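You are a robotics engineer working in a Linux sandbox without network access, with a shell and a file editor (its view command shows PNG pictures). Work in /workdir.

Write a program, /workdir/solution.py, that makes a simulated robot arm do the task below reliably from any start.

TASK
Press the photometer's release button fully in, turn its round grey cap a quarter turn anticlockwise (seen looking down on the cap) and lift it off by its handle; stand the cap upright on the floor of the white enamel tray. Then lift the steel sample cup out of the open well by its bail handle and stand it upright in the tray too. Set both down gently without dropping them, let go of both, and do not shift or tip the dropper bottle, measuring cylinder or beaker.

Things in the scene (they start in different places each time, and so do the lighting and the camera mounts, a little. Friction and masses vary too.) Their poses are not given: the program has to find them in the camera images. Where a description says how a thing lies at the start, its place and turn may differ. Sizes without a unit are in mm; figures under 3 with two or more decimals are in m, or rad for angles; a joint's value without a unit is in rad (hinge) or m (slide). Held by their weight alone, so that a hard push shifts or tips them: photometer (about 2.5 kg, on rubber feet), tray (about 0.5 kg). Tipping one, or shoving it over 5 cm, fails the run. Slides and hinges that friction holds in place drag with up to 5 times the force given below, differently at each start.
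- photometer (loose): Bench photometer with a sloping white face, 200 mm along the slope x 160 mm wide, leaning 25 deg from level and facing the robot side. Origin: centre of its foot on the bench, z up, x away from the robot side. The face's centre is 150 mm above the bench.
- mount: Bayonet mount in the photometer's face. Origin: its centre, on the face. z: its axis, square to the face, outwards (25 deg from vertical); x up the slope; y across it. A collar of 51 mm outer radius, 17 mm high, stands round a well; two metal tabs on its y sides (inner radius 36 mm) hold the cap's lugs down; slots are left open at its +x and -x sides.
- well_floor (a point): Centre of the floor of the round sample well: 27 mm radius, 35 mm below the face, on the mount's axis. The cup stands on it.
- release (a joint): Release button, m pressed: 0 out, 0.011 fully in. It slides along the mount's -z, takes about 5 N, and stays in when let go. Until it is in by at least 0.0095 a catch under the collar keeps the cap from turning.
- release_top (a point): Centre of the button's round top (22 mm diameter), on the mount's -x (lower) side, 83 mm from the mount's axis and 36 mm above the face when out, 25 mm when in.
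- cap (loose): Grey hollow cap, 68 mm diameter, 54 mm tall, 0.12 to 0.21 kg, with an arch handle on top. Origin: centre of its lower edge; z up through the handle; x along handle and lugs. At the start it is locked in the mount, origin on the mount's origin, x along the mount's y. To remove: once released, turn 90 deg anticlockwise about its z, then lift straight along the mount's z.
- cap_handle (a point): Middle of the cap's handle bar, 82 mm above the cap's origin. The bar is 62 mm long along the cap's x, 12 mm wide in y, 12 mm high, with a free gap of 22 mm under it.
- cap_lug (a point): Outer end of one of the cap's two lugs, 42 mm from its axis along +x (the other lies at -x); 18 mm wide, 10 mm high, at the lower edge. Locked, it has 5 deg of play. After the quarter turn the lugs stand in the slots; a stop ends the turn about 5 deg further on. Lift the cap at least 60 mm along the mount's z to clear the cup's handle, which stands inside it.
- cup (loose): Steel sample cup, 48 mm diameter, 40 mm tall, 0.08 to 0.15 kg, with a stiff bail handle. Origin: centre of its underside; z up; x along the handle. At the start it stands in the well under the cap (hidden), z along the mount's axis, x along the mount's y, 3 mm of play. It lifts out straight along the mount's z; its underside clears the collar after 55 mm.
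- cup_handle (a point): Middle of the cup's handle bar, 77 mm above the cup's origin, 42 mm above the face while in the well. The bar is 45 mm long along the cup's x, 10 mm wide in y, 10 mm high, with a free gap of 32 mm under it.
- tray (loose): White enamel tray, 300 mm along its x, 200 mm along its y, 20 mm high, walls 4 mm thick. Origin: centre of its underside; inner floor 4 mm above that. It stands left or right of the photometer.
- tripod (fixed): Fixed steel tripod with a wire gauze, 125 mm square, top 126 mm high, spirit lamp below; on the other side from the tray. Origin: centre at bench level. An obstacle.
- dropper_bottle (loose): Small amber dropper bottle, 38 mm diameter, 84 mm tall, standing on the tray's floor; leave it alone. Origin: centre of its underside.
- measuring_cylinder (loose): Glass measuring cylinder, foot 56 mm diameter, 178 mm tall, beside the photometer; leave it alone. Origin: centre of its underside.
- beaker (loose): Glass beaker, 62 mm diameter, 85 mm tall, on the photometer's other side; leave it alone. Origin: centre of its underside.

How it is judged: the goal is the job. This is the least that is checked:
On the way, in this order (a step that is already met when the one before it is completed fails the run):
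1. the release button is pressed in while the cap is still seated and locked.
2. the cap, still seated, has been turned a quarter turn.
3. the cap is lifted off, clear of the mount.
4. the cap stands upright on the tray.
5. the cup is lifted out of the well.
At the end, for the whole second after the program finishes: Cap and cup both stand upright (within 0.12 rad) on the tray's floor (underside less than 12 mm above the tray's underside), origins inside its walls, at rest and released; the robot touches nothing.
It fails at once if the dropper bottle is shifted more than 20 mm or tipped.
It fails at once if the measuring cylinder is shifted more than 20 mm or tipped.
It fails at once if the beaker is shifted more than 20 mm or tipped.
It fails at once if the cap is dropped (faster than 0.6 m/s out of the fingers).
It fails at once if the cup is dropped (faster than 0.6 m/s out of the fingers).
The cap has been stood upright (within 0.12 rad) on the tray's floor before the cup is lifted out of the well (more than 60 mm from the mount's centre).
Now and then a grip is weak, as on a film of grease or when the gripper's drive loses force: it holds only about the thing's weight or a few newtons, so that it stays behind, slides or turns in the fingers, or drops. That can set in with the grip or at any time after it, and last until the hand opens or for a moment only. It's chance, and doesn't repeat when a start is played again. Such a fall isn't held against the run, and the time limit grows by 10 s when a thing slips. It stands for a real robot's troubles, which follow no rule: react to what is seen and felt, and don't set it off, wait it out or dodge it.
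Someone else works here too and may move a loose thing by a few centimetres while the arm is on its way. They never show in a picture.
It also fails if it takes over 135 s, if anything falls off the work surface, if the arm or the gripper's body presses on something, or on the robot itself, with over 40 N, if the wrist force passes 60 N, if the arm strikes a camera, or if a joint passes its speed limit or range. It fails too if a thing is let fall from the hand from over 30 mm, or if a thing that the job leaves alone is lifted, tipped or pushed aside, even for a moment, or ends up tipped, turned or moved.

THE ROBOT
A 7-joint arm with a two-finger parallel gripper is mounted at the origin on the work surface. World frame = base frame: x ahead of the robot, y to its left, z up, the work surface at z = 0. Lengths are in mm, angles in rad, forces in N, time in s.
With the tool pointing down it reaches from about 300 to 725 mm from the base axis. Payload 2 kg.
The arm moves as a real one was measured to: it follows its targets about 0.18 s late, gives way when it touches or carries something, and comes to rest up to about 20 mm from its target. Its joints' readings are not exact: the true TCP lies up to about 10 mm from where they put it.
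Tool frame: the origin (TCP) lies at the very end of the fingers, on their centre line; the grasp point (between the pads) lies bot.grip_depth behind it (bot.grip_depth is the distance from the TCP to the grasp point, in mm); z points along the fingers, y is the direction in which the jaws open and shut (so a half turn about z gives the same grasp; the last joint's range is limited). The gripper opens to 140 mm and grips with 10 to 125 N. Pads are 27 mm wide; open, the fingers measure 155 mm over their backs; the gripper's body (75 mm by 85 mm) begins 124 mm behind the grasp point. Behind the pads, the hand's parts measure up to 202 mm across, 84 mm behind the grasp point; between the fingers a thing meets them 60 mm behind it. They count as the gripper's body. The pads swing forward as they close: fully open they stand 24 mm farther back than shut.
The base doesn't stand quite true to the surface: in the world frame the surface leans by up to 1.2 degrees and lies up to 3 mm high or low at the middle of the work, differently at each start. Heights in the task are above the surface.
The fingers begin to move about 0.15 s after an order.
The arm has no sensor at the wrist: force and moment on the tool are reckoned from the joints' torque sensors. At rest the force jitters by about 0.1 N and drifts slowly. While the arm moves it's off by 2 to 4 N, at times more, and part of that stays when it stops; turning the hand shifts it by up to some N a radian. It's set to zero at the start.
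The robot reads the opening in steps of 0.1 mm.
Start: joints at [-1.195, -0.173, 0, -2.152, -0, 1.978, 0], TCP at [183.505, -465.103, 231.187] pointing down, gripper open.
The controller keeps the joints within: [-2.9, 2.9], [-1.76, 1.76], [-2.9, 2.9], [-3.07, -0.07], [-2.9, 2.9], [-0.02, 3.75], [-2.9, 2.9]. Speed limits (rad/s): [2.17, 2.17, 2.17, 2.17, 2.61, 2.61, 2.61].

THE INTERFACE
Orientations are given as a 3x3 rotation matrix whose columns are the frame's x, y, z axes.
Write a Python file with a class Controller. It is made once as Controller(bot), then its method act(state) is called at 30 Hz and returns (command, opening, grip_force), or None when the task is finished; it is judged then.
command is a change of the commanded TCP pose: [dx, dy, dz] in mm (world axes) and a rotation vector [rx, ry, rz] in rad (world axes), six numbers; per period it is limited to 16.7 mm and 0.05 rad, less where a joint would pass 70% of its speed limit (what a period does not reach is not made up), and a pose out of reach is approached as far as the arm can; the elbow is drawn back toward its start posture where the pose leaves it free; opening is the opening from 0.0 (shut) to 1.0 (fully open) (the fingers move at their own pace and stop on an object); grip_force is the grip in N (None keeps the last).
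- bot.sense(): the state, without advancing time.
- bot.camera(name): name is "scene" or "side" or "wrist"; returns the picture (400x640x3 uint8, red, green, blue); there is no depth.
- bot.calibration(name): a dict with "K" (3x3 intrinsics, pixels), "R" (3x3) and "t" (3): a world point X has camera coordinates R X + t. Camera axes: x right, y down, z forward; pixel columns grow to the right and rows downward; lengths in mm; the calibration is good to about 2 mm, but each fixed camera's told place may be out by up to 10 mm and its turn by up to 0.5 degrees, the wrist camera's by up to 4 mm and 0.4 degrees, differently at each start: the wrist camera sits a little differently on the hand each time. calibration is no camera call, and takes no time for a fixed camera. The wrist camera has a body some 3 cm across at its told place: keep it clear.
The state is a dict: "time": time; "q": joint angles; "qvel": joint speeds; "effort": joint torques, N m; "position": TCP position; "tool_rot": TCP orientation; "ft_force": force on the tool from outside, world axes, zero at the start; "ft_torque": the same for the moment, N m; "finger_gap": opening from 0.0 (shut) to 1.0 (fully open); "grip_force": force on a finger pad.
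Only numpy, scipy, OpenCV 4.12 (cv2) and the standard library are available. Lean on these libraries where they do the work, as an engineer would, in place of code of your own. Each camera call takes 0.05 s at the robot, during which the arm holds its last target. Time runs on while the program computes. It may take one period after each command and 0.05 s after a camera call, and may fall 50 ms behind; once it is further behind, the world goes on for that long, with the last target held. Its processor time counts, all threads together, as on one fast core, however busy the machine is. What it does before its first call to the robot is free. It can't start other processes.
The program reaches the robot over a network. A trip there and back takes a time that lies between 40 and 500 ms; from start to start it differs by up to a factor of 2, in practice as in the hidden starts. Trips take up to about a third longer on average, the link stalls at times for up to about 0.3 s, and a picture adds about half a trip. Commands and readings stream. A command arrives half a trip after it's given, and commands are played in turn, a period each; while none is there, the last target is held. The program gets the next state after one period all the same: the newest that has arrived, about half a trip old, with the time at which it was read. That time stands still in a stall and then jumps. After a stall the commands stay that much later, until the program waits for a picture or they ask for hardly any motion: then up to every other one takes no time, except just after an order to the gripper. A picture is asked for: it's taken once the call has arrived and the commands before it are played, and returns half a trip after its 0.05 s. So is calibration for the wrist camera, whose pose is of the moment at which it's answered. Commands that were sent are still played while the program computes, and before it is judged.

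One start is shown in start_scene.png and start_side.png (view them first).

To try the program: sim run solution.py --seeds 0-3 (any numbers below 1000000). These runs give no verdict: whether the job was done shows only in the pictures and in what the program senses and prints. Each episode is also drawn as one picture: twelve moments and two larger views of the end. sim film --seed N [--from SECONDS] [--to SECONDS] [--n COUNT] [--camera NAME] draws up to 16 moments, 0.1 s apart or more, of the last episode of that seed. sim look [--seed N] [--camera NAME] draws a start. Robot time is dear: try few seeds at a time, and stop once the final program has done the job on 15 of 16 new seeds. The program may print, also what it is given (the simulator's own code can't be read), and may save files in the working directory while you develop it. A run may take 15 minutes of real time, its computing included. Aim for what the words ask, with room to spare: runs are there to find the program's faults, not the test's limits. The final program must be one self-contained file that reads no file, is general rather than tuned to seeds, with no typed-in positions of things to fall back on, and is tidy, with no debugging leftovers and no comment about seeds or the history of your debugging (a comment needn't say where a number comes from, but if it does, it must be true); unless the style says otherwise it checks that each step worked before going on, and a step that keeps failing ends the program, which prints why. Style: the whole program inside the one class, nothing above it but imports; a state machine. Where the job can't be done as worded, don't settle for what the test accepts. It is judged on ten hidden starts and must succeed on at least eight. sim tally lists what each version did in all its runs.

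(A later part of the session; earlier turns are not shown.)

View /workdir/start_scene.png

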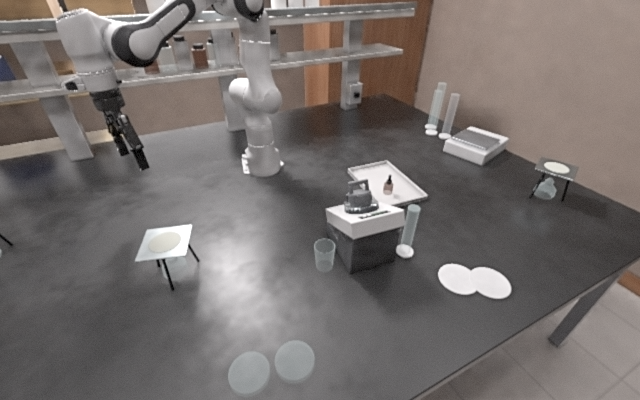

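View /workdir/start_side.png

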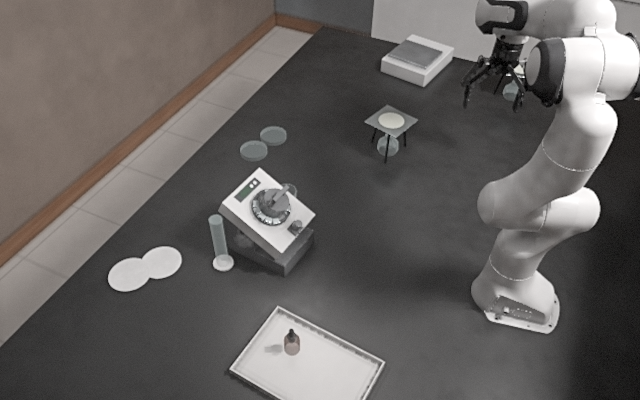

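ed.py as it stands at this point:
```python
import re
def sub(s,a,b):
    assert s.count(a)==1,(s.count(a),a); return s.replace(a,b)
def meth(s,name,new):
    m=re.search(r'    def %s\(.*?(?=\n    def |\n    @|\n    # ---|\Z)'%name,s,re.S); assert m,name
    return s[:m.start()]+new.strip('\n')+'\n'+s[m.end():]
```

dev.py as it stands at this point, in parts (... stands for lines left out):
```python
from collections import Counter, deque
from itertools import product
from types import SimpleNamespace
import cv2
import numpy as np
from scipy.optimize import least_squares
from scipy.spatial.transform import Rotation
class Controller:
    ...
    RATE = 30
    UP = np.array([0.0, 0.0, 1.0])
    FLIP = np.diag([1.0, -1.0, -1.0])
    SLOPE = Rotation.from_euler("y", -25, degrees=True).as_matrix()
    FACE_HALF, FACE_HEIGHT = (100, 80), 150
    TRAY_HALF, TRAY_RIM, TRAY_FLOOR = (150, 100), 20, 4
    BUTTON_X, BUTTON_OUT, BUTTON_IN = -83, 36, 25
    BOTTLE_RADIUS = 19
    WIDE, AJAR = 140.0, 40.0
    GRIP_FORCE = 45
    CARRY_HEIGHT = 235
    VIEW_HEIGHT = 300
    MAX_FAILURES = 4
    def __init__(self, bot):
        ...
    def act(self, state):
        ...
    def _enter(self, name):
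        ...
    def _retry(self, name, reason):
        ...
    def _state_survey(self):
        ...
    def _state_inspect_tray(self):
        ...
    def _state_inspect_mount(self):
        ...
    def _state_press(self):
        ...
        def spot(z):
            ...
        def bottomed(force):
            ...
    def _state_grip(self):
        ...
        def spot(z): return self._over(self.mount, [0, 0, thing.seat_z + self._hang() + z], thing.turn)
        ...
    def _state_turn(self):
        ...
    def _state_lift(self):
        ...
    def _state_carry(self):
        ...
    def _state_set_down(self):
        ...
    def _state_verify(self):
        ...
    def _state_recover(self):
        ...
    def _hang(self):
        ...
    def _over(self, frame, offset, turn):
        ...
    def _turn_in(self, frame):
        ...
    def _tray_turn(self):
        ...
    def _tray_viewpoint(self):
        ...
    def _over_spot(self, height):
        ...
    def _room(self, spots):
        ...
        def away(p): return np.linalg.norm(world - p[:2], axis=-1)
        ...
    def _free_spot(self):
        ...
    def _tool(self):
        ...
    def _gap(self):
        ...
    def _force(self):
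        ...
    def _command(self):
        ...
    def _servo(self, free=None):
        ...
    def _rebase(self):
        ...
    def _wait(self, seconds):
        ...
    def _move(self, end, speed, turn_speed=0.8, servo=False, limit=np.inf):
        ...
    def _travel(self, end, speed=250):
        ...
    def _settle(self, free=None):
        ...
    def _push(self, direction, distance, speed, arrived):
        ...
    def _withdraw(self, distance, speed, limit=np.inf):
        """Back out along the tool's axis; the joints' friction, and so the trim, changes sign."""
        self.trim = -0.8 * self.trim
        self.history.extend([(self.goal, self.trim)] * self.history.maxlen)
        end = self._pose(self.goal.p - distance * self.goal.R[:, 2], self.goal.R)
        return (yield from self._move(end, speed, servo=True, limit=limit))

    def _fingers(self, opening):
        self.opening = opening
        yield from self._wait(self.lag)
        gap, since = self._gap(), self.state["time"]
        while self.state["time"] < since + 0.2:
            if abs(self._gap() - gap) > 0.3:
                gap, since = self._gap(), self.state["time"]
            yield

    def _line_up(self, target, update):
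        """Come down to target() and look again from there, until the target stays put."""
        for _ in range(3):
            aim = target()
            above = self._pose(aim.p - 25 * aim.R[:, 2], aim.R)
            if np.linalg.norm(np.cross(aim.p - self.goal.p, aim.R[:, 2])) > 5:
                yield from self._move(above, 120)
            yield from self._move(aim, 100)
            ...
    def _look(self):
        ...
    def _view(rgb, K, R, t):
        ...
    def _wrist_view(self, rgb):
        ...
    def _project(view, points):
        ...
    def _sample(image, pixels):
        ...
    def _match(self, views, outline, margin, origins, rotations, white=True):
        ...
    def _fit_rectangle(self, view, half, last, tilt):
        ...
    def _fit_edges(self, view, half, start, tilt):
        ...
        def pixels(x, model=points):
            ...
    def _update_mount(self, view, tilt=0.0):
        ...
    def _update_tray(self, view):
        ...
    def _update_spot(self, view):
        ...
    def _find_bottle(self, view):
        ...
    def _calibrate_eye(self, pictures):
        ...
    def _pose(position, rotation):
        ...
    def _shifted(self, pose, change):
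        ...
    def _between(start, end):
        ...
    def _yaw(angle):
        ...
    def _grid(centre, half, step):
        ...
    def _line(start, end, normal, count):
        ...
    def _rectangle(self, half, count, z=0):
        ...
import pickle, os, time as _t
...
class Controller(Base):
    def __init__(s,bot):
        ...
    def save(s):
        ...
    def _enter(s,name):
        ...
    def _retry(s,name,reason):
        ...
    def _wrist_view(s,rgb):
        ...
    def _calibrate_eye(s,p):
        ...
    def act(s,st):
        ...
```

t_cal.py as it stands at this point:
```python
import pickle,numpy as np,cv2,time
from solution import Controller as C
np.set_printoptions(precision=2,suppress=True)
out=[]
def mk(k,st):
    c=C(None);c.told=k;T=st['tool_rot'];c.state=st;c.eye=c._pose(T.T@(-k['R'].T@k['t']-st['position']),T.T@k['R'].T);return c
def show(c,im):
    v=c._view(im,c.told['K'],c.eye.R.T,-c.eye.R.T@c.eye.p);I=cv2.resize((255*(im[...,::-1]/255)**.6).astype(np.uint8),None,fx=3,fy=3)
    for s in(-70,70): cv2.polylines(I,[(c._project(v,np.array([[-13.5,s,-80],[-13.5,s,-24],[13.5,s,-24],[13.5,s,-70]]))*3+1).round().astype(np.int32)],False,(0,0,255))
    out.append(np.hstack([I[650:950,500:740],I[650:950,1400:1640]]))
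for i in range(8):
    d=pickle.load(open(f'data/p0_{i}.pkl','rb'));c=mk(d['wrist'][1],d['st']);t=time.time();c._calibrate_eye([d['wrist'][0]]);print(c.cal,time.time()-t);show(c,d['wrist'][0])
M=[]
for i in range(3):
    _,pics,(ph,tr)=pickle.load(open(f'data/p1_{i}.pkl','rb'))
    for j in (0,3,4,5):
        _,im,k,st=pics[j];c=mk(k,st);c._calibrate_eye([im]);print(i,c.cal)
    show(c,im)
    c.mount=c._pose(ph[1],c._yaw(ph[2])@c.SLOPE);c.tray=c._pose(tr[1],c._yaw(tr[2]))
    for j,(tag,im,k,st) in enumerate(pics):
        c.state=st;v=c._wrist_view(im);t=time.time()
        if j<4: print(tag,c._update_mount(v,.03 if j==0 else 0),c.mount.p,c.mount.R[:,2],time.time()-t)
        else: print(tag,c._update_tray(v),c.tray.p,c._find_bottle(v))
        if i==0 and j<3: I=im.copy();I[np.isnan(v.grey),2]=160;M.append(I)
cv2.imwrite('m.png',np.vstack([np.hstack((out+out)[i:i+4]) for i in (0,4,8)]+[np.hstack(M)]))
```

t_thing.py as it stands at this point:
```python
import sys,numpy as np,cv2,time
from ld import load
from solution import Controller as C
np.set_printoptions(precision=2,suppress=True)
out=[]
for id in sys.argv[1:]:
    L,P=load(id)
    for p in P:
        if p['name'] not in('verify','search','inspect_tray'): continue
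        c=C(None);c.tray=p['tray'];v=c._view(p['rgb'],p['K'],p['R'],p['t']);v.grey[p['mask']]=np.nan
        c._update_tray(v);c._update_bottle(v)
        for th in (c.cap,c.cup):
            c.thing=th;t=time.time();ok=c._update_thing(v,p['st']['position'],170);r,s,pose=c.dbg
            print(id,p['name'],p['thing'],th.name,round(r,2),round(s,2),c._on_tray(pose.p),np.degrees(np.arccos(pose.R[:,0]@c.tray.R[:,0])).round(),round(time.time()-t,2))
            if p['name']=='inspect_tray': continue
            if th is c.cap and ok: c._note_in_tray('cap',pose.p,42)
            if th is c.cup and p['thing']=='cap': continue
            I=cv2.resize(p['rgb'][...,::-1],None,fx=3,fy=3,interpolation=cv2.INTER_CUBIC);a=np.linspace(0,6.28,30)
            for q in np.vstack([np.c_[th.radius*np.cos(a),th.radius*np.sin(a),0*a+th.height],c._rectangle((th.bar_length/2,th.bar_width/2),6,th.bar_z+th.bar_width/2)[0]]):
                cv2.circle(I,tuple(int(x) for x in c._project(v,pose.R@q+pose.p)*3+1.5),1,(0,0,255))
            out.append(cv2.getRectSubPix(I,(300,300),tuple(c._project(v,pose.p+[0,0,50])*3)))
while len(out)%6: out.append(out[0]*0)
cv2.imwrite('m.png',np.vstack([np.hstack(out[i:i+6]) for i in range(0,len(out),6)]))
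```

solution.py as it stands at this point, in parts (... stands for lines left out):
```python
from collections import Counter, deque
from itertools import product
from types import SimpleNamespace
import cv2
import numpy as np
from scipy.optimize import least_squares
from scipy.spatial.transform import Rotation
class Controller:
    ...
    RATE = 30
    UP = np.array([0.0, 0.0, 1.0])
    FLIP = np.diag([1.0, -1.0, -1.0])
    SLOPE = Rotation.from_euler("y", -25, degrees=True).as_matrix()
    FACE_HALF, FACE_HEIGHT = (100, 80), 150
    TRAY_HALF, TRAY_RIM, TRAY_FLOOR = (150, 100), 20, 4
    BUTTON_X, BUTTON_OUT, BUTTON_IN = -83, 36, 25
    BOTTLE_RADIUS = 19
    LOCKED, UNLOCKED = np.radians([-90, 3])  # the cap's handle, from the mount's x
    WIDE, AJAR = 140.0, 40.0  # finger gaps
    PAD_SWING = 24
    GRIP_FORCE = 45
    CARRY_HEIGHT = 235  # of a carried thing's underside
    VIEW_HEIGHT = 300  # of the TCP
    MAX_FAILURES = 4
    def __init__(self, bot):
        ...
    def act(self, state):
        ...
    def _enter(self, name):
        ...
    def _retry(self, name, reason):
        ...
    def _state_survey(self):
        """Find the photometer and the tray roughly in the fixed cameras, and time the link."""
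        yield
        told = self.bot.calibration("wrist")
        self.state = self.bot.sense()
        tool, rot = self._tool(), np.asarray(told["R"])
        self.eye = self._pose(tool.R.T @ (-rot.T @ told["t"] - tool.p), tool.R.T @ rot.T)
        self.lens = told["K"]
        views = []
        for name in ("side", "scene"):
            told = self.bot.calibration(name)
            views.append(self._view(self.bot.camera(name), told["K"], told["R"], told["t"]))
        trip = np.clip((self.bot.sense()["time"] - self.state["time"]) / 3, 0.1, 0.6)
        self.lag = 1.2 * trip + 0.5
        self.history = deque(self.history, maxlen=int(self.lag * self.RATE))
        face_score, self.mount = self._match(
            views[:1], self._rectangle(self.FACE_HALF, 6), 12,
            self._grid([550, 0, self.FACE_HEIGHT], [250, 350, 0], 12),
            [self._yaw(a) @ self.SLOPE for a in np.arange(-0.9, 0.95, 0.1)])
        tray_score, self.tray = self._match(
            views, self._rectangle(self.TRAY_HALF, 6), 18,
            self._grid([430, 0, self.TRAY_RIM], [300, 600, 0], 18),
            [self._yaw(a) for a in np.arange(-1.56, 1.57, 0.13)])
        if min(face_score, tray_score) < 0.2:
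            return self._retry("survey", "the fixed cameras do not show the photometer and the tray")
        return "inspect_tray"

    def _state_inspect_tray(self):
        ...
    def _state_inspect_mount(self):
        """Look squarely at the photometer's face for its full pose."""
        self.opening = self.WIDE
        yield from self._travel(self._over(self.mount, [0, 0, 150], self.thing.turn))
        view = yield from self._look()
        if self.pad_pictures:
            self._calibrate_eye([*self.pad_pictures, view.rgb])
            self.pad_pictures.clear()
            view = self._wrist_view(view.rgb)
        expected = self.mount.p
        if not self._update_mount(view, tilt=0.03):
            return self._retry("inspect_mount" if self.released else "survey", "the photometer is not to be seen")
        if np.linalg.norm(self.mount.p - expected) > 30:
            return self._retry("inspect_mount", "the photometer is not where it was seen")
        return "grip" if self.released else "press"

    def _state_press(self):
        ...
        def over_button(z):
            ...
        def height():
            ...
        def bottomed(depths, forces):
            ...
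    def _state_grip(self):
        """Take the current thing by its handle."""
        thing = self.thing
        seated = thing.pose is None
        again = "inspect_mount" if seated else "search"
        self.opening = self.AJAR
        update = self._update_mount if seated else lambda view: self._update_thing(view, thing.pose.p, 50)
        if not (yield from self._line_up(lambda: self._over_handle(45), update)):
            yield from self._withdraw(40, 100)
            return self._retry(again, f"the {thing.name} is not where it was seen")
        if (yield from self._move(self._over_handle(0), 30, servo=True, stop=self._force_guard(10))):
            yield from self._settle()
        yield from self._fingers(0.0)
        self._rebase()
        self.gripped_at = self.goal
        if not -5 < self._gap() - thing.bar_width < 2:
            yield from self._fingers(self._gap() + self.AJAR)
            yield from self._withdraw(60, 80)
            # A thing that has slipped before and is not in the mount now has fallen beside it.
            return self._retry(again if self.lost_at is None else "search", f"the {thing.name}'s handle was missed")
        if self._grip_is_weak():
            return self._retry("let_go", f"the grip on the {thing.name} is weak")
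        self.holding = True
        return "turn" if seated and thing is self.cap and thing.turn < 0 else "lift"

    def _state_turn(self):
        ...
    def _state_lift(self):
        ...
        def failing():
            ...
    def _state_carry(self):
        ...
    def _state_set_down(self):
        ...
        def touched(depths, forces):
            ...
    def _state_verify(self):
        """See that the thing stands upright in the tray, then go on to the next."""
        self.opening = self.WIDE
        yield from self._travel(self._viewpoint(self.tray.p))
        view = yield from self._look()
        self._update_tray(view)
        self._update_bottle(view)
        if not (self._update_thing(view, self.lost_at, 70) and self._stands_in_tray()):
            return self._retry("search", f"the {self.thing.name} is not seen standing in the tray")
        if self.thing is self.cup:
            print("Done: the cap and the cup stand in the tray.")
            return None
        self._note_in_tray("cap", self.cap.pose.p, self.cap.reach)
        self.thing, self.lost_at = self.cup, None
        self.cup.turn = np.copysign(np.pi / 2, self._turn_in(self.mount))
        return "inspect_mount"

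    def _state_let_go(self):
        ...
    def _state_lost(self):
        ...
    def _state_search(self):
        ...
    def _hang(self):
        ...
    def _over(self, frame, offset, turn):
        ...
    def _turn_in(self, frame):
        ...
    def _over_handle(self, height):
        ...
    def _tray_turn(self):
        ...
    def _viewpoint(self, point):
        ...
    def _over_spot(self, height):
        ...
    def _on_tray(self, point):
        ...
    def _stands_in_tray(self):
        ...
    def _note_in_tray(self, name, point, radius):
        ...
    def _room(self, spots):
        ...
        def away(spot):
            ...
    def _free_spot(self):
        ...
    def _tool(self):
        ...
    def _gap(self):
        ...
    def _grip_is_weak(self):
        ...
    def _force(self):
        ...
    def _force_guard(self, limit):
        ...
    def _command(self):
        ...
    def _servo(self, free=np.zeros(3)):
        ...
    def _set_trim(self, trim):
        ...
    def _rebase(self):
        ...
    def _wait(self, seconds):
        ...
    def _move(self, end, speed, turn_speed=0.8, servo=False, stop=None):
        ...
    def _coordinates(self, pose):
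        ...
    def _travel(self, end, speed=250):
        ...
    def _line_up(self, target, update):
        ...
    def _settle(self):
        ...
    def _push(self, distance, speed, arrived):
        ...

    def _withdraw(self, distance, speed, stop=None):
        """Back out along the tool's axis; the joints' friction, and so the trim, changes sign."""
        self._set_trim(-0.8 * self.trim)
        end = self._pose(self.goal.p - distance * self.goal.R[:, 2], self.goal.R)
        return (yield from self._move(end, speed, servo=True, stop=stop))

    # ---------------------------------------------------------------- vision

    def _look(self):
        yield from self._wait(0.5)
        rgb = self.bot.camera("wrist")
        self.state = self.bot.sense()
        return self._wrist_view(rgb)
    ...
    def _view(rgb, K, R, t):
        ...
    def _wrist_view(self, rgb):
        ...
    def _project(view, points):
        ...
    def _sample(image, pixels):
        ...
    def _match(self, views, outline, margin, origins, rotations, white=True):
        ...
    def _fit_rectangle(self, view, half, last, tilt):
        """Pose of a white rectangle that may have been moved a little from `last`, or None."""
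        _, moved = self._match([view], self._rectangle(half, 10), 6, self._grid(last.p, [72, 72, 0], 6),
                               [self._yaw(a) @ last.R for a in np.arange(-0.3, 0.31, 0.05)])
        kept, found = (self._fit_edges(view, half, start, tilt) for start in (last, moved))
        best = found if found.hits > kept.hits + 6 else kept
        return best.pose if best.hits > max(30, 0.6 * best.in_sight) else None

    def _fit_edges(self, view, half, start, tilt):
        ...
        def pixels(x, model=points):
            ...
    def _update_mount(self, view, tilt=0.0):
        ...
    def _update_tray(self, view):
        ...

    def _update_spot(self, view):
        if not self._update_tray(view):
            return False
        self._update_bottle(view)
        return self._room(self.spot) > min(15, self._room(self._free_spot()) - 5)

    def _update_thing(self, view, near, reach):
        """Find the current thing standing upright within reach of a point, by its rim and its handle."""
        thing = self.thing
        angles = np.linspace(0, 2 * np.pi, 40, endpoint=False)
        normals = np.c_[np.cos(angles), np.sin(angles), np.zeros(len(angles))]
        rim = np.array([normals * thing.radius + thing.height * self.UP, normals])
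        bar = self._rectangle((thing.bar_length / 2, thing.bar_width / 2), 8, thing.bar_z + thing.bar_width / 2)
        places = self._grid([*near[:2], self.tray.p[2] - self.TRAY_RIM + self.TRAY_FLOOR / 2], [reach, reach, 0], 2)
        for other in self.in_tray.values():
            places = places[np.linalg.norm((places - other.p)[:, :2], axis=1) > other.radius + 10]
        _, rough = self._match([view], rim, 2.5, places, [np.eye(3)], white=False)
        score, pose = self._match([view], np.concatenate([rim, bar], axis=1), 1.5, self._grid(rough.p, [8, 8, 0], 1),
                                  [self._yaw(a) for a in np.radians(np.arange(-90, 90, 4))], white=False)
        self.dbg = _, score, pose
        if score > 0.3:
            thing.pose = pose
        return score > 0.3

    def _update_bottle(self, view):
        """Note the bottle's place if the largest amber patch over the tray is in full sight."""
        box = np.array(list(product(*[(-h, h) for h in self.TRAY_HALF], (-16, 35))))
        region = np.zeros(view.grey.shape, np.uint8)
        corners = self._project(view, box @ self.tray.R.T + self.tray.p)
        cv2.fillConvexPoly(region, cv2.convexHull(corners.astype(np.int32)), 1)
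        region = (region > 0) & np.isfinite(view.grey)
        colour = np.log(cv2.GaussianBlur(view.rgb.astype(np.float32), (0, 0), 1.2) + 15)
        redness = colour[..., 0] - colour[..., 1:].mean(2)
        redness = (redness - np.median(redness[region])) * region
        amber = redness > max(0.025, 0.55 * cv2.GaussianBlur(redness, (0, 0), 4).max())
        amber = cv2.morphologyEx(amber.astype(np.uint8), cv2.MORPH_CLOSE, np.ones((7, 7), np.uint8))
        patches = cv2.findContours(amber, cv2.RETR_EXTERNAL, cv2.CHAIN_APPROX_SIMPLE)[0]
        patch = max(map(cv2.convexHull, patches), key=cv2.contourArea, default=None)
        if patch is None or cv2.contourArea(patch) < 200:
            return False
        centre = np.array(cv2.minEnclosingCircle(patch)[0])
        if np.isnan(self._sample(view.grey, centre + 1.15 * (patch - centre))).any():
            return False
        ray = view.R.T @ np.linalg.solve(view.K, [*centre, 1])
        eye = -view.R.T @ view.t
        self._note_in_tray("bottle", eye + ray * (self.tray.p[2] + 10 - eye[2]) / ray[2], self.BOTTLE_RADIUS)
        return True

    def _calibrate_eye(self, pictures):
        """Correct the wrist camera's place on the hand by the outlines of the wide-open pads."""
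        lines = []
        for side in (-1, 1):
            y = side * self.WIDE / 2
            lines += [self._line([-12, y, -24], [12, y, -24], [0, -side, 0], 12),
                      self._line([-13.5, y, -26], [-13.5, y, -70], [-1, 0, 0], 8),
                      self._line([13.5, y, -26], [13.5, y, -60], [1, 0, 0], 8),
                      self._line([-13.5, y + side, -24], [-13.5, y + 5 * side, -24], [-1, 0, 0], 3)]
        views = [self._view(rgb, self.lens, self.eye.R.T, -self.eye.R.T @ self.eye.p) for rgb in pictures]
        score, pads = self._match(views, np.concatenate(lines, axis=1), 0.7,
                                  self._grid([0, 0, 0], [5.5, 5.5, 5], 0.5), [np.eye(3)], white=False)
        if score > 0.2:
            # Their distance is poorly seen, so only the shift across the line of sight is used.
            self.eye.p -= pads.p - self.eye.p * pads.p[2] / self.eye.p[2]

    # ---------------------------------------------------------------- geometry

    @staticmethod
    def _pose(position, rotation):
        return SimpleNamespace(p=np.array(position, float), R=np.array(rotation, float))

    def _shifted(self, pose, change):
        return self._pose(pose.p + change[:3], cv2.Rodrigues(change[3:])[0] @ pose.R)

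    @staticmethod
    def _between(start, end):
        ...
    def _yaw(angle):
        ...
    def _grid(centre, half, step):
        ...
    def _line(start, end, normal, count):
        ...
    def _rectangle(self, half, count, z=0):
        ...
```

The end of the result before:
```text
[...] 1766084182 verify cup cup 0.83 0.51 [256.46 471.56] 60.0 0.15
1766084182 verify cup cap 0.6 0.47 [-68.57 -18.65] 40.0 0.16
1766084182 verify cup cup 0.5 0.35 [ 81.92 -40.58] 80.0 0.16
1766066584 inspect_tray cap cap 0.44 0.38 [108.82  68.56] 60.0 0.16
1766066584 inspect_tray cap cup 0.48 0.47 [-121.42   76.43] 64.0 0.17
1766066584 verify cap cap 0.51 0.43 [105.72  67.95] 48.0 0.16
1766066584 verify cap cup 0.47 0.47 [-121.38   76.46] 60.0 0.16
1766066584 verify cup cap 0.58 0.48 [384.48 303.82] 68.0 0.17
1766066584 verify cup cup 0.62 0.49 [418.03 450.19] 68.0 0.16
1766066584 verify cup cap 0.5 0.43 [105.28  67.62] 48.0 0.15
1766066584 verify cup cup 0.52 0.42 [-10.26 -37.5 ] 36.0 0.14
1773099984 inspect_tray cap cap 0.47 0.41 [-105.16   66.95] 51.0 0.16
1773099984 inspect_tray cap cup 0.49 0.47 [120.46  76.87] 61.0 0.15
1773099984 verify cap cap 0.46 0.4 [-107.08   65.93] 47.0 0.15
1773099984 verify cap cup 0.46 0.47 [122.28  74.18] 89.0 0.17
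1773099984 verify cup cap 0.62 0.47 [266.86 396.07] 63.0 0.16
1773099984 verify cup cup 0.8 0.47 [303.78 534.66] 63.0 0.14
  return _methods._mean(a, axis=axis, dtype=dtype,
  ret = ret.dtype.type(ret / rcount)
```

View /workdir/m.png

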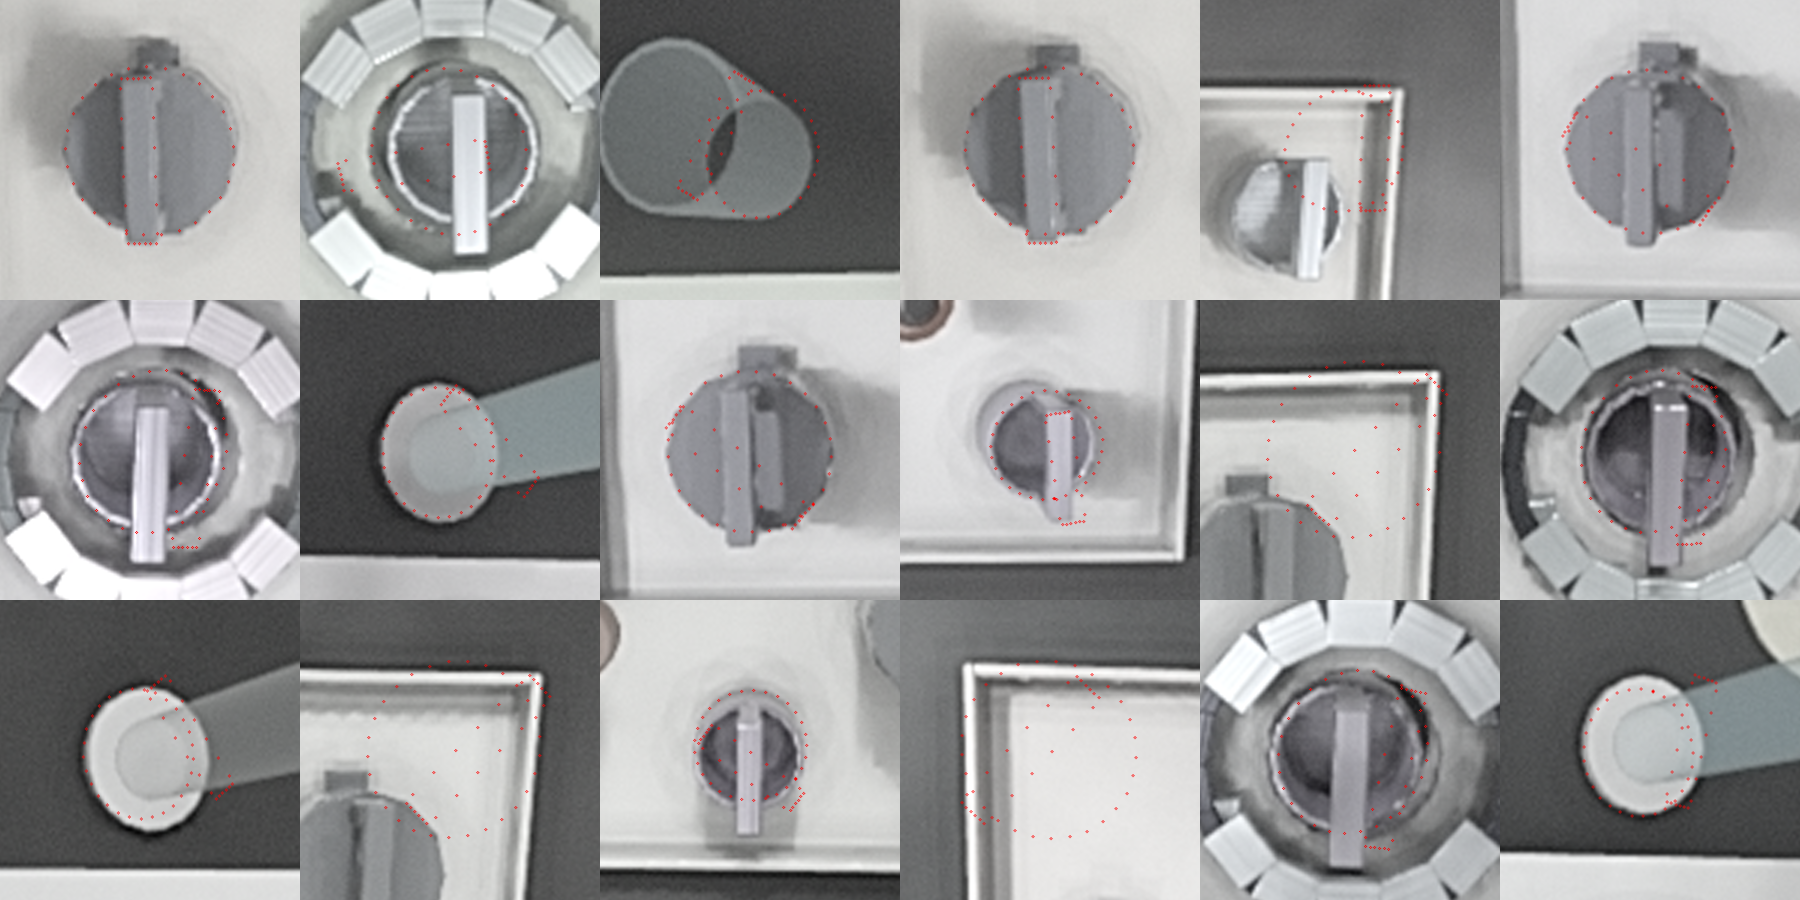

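```bash
cd /workdir; python3 - <<'E'
from ed import *
s=open('solution.py').read()
s=meth(s,'_match','''
    def _pixels(self, view, points, origins):
        """Pixels of the points when laid at each of the origins."""
        lens = view.K @ view.R
        rays = np.float32(origins @ lens.T + view.K @ view.t)[:, None] + np.float32(points @ lens.T)
        return rays[..., :2] / rays[..., 2:]

    def _best(self, scores, origins, rotations):
        i, j = np.unravel_index(scores.argmax(), scores.shape)
        return scores[i, j], self._pose(origins[j], rotations[i])

    def _match_white(self, views, outline, margin, origins, rotations):
        """Score and pose of the placing at which an outline is most clearly brighter inside than outside."""
        points, normals = outline
        scores = np.zeros((len(rotations), len(origins)))
        for view in views:
            shade = np.log(view.grey + 8)
            for score, rot in zip(scores, rotations):
                inside, outside = (self._sample(shade, self._pixels(view, (points + m * normals) @ rot.T, origins))
                                   for m in (-margin, margin))
                score += np.nan_to_num(np.clip(inside - outside, -0.5, 0.6), nan=0.15).mean(1) / len(views)
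        return self._best(scores, origins, rotations)

    def _edge_scores(self, view, outline, origins, rotations):
        """For each rotation and origin, how well the picture's edges run along an outline (at most 1)."""
        points, normals = outline
        shade = np.log(view.grey + 20)
        slope = cv2.Sobel(shade, -1, 1, 0) + 1j * cv2.Sobel(shade, -1, 0, 1)
        # Squaring doubles the angle, so it does not matter which side of an edge is the brighter.
        field = np.nan_to_num(slope) ** 2
        field /= np.abs(field) + 0.1 ** 2
        field = np.dstack([field.real, field.imag])
        scores = []
        for rot in rotations:
            laid = origins.mean(0) + points @ rot.T
            across = (self._project(view, laid + normals @ rot.T) - self._project(view, laid)) @ [1, 1j]
            wanted = np.complex64((across / np.abs(across)) ** 2)
            found = np.nan_to_num(self._sample(field, self._pixels(view, points @ rot.T, origins)))
            agreement = found[..., 0] * wanted.real + found[..., 1] * wanted.imag
            scores.append((np.maximum(agreement, 0) ** 2).mean(1))
        return np.array(scores)
''').replace("self._match(\n","self._match_white(\n").replace("_, moved = self._match([view], self._rectangle(half, 10), 6, self._grid(last.p, [72, 72, 0], 6),\n","_, moved = self._match_white([view], self._rectangle(half, 10), 6, self._grid(last.p, [72, 72, 0], 6),\n      ")
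s=meth(s,'_update_thing','''
    def _update_thing(self, view, near, reach):
        """Find the current thing standing upright within reach of a point, by its rim and its handle."""
        thing = self.thing
        angles = np.linspace(0, 2 * np.pi, 40, endpoint=False)
        normals = np.c_[np.cos(angles), np.sin(angles), np.zeros(len(angles))]
        rim = np.array([normals * (thing.radius - 1) + thing.height * self.UP, normals])
        length, width = thing.bar_length / 2 - 2, thing.bar_width / 2
        top = thing.bar_z + width
        bar = np.concatenate([self._line([-length, s * width, top], [length, s * width, top], [0, s, 0], 12)
                              for s in (-1, 1)], axis=1)
        places = self._grid([*near[:2], self.tray.p[2] - self.TRAY_RIM + self.TRAY_FLOOR / 2], [reach, reach, 0], 2)
        for other in self.in_tray.values():
            places = places[np.linalg.norm((places - other.p)[:, :2], axis=1) > other.radius + 10]
        places = places[np.argsort(self._edge_scores(view, rim, places, [np.eye(3)])[0])[-100:]]
        places = (places[:, None] + self._grid([0, 0, 0], [0.7, 0.7, 0], 0.7)).reshape(-1, 3)
        heading = np.arctan2(near[1], near[0])
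        turns = [self._yaw(heading + a) for a in np.radians(np.arange(-90, 90, 3))]
        rims, bars = self._edge_scores(view, rim, places, [np.eye(3)]), self._edge_scores(view, bar, places, turns)
        score, pose = self._best(np.sqrt(rims * bars), places, turns)
        self.dbg = rims.max(), score, pose
        if score > 0.55:
            thing.pose = pose
        return score > 0.55
''')
s=meth(s,'_calibrate_eye','''
    def _calibrate_eye(self, pictures):
        """Correct the wrist camera's place on the hand by the outlines of the wide-open pads."""
        lines, tip, edge = [], -self.PAD_SWING, 13.5
        for side in (-1, 1):
            y = side * self.WIDE / 2
            lines += [self._line([-12, y, tip], [12, y, tip], [0, 1, 0], 12),
                      self._line([-edge, y + side, tip], [-edge, y + 5 * side, tip], [1, 0, 0], 5)]
            for x in (-edge, edge):
                across_sight = [y - self.eye.p[1], self.eye.p[0] - x, 0]
                lines.append(self._line([x, y, tip - 2], [x, y, tip - 36], np.divide(across_sight, 100), 8))
        outline = np.concatenate(lines, axis=1)
        shifts = self._grid([0, 0, 0], [6.5, 6.5, 6], 0.5)
        views = [self._view(rgb, self.lens, self.eye.R.T, -self.eye.R.T @ self.eye.p) for rgb in pictures]
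        scores = np.mean([self._edge_scores(view, outline, shifts, [np.eye(3)])[0] for view in views], axis=0)
        shift = shifts[scores.argmax()]
        self.cal = scores.max(), shift, shift - self.eye.p * shift[2] / self.eye.p[2]
        if scores.max() > 0.4:
            # Their distance is poorly seen, so only the shift across the line of sight is used.
            self.eye.p -= shift - self.eye.p * shift[2] / self.eye.p[2]
''')
s=sub(s,"""        colour = np.log(""","""        if not region.any():
            return False
        colour = np.log(""")
s=sub(s,"    # ---------------------------------------------------------------- vision",'''    def _fingers(self, opening):
        """Order a finger gap and wait until the fingers have stopped."""
        self.opening = min(opening, self.WIDE)
        since = self.state["time"] + self.lag
        yield from self._wait(self.lag)
        gap = self._gap()
        while self.state["time"] < since + 0.2:
            if abs(self._gap() - gap) > 0.3:
                gap, since = self._gap(), self.state["time"]
            yield

    # ---------------------------------------------------------------- vision''')
open('solution.py','w').write(s)
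t=open('t_cal.py').read().replace("c.told=k;","c.told=k;c.lens=k['K'];")
t=t[:t.index("    c.mount=c._pose")]
open('t_cal.py','w').write(t)
E
python3 t_cal.py; python3 t_thing.py 1740650266 1766084182 1766066584 1773099984
```

View /workdir/m.png

```text
(np.float32(0.7526925), array([-1.5, -1.5, -1.5]), array([-1.05, -1.58,  0.  ])) 0.1340947151184082
(np.float32(0.80853105), array([ 0.5, -2.5, -2.5]), array([ 1.25, -2.64,  0.  ])) 0.09627103805541992
(np.float32(0.759836), array([ 0.5, -1.5, -1. ]), array([ 0.8 , -1.55,  0.  ])) 0.09198236465454102
(np.float32(0.78411144), array([ 0. ,  1.5, -1.5]), array([0.45, 1.42, 0.  ])) 0.08944964408874512
(np.float32(0.80154026), array([-5. , -2.5,  0.5]), array([-5.15, -2.47,  0.  ])) 0.0928955078125
(np.float32(0.7006939), array([-2.5, -1.5,  2.5]), array([-3.25, -1.36,  0.  ])) 0.09098935127258301
(np.float32(0.8157452), array([-1.5, -2.5, -4.5]), array([-0.16, -2.75,  0.  ])) 0.08272671699523926
(np.float32(0.8080002), array([-1.5,  0. , -2.5]), array([-0.75, -0.14,  0.  ])) 0.08692526817321777
0 (np.float32(0.80641127), array([-2. , -1.5, -2. ]), array([-1.4 , -1.61,  0.  ]))
0 (np.float32(0.7908199), array([-1.5, -1.5, -2.5]), array([-0.75, -1.64,  0.  ]))
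0 (np.float32(0.69588774), array([-1.5, -0.5, -2.5]), array([-0.75, -0.64, -0.  ]))
0 (np.float32(0.76370114), array([-1.5, -1.5, -4.5]), array([-0.16, -1.74,  0.  ]))
1 (np.float32(0.6675987), array([-1.5,  1.5, -4. ]), array([-0.3 ,  1.28,  0.  ]))
1 (np.float32(0.7747215), array([ 0. ,  1.5, -3.5]), array([1.04, 1.31, 0.  ]))
1 (np.float32(0.7292439), array([ 0.,  1., -2.]), array([0.6 , 0.89, 0.  ]))
1 (np.float32(0.80574757), array([ 0. ,  1.5, -3. ]), array([0.89, 1.34, 0.  ]))
2 (np.float32(0.6819393), array([ 0. , -2.5, -1. ]), array([ 0.3 , -2.55,  0.  ]))
2 (np.float32(0.79923046), array([ 1.5, -2. , -3. ]), array([ 2.39, -2.16, -0.  ]))
2 (np.float32(0.71844923), array([ 1.5, -2. ,  1.5]), array([ 1.05, -1.92,  0.  ]))
2 (np.float32(0.8040656), array([ 1.5, -2. , -3.5]), array([ 2.54, -2.19,  0.  ]))
1740650266 inspect_tray cap cap 0.28 0.3 [-108.    -62.08] 92.0 0.18
1740650266 inspect_tray cap cup 0.26 0.44 [-121.61  -75.96] 86.0 0.14
1740650266 verify cap cap 0.51 0.6 [ 63.44 -12.48] 88.0 0.11
1740650266 verify cap cup 0.28 0.45 [-120.51  -75.41] 88.0 0.12
1740650266 verify cup cap 0.69 0.49 [ 265.22 -383.04] 79.0 0.11
1740650266 verify cup cup 0.77 0.47 [ 286.33 -373.99] 58.0 0.11
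1740650266 verify cup cap 0.52 0.61 [ 63.47 -13.03] 92.0 0.14
1740650266 verify cup cup 0.51 0.6 [-98.7  -48.86] 86.0 0.1
1766084182 inspect_tray cap cap 0.27 0.33 [-108.03   65.48] 89.0 0.11
1766084182 inspect_tray cap cup 0.27 0.46 [-121.03   75.02] 89.0 0.13
1766084182 verify cap cap 0.61 0.57 [-68.99 -20.41] 93.0 0.13
1766084182 verify cap cup 0.33 0.51 [-48.36 -75.06] 0.0 0.11
1766084182 verify cup cap 0.65 0.53 [209.6  334.94] 68.0 0.14
1766084182 verify cup cup 0.53 0.54 [212.56 337.93] 68.0 0.16
1766084182 verify cup cap 0.58 0.58 [-69.34 -19.26] 89.0 0.13
1766084182 verify cup cup 0.57 0.64 [ 79.83 -41.35] 86.0 0.15
1766066584 inspect_tray cap cap 0.29 0.28 [106.08 -65.37] 1.0 0.11
1766066584 inspect_tray cap cup 0.28 0.45 [124.82  72.8 ] 91.0 0.12
1766066584 verify cap cap 0.59 0.64 [70.6 18.1] 90.0 0.11
1766066584 verify cap cup 0.35 0.47 [124.12 -11.89] 93.0 0.14
1766066584 verify cup cap 0.56 0.53 [383.82 300.18] 66.0 0.12
1766066584 verify cup cup 0.52 0.48 [387.19 303.64] 72.0 0.12
1766066584 verify cup cap 0.61 0.62 [71.08 18.93] 90.0 0.13
1766066584 verify cup cup 0.65 0.71 [-11.31 -35.99] 90.0 0.12
1773099984 inspect_tray cap cap 0.27 0.34 [-104.95   58.78] 92.0 0.11
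1773099984 inspect_tray cap cup 0.29 0.47 [-123.47   72.39] 89.0 0.12
1773099984 verify cap cap 0.5 0.59 [-89.83 -43.77] 90.0 0.15
1773099984 verify cap cup 0.33 0.5 [-40.39 -73.29] 0.0 0.15
1773099984 verify cup cap 0.6 0.53 [248.54 401.5 ] 73.0 0.13
1773099984 verify cup cup 0.53 0.56 [263.23 400.1 ] 73.0 0.11
```

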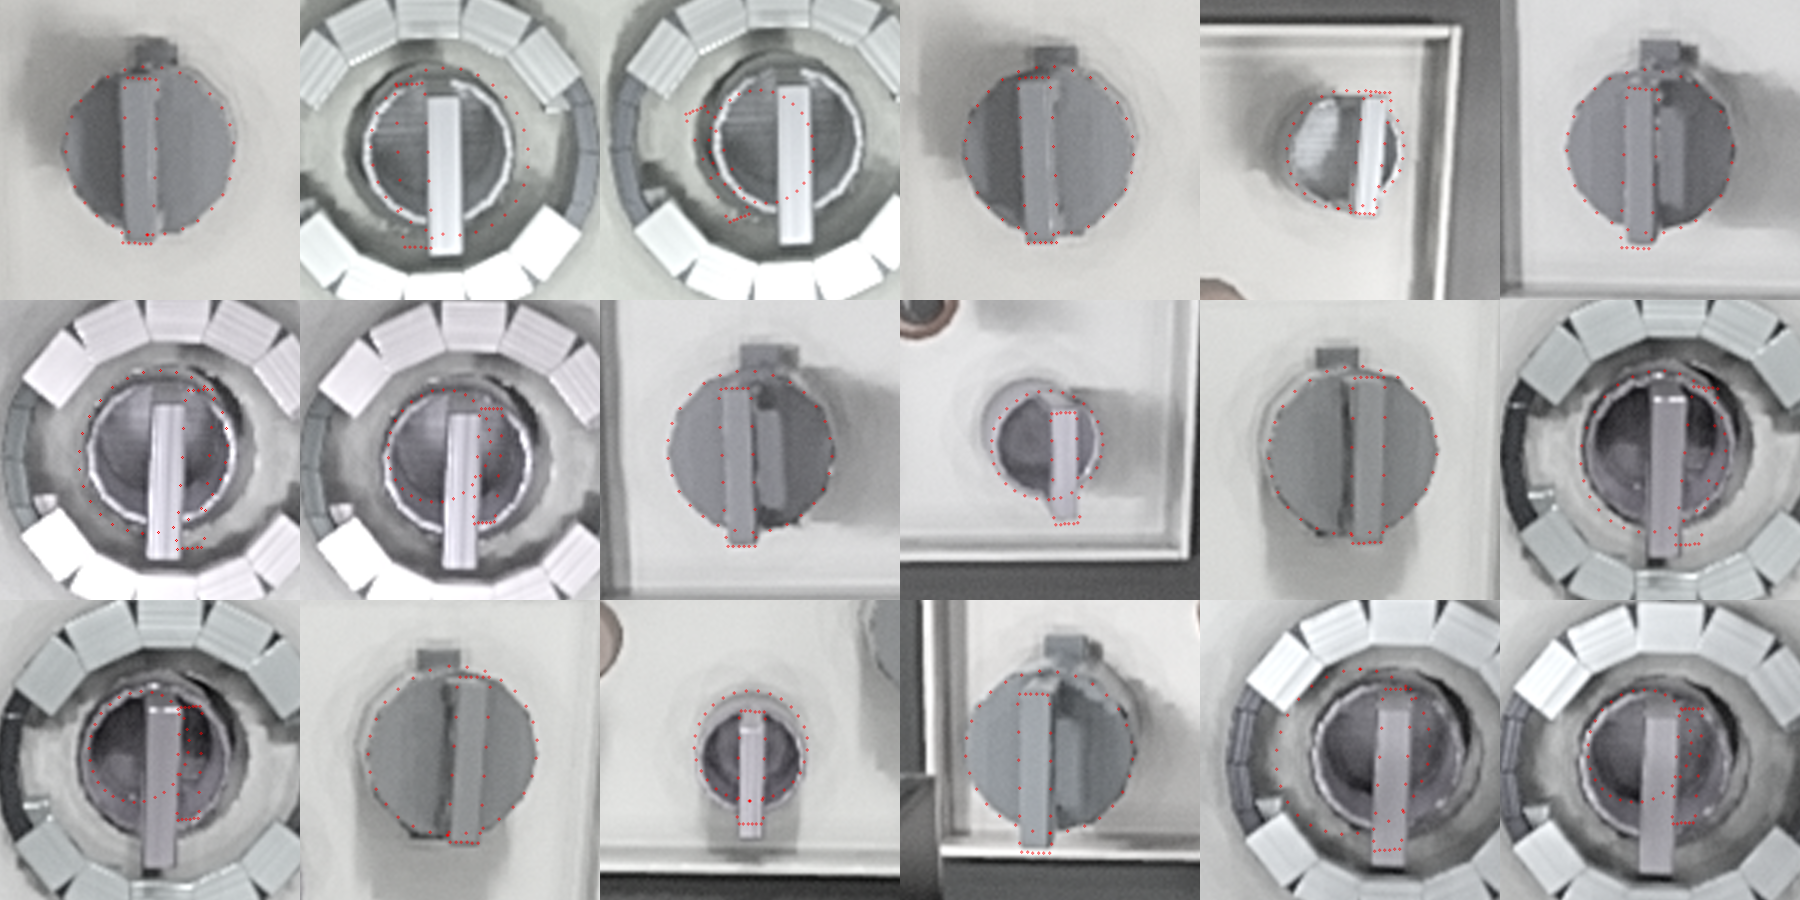

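```bash
cd /workdir; sed -i "s/if p\['name'\] not in('verify','search','inspect_tray'): continue/if p['name'] not in('verify','search','inspect_tray') or p['st']['tool_rot'][2,2]>-.97: continue/" t_thing.py; cp solution.py s0.py
for v in "0 0" "0.7 0" "0 1" ; do set -- $v; echo == $v; python3 - <<E
s=open('s0.py').read()
s=s.replace("(thing.radius - 1)","(thing.radius + $1)").replace("np.sqrt(rims * bars)","np.cbrt(rims ** 2 * bars)")
if $2: s=s.replace("        field /= np.abs(field) + 0.1 ** 2\n        field = np.dstack([field.real, field.imag])\n","        field = cv2.GaussianBlur(np.dstack([field.real, field.imag]), (0, 0), 0.6)\n        field /= np.linalg.norm(field, axis=2, keepdims=True) + 0.1 ** 2\n")
open('solution.py','w').write(s)
E
python3 t_thing.py 1740650266 1766084182 1766066584 1773099984 | awk '{t=($2=="verify" && !($3=="cap" && $4=="cup")); a[t" "$4]=a[t" "$4]" "$6"/"$(NF-1)} END{for(k in a)print k,a[k]}'; done
```

```text
== 0 0
1 cup  0.52/89.0 0.57/86.0 0.73/90.0
0 cup  0.36/89.0 0.36/88.0 0.37/89.0 0.44/0.0 0.35/91.0 0.39/90.0 0.37/86.0 0.38/0.0
1 cap  0.6/94.0 0.63/92.0 0.63/93.0 0.61/89.0 0.69/90.0 0.66/90.0 0.59/90.0
0 cap  0.27/89.0 0.31/89.0 0.28/2.0 0.32/92.0
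== 0.7 0
1 cup  0.52/89.0 0.58/89.0 0.75/90.0
0 cup  0.36/92.0 0.36/91.0 0.37/89.0 0.45/0.0 0.34/91.0 0.37/93.0 0.37/89.0 0.36/93.0
1 cap  0.6/91.0 0.63/92.0 0.63/93.0 0.62/89.0 0.69/90.0 0.67/90.0 0.57/90.0
0 cap  0.28/2.0 0.31/89.0 0.26/1.0 0.31/92.0
== 0 1
1 cup  0.58/86.0 0.64/86.0 0.77/90.0
0 cup  0.38/89.0 0.37/88.0 0.39/89.0 0.45/0.0 0.37/91.0 0.39/93.0 0.39/89.0 0.39/90.0
1 cap  0.64/91.0 0.66/92.0 0.68/87.0 0.69/92.0 0.72/90.0 0.72/90.0 0.65/93.0
0 cap  0.29/2.0 0.32/89.0 0.26/88.0 0.32/89.0
```

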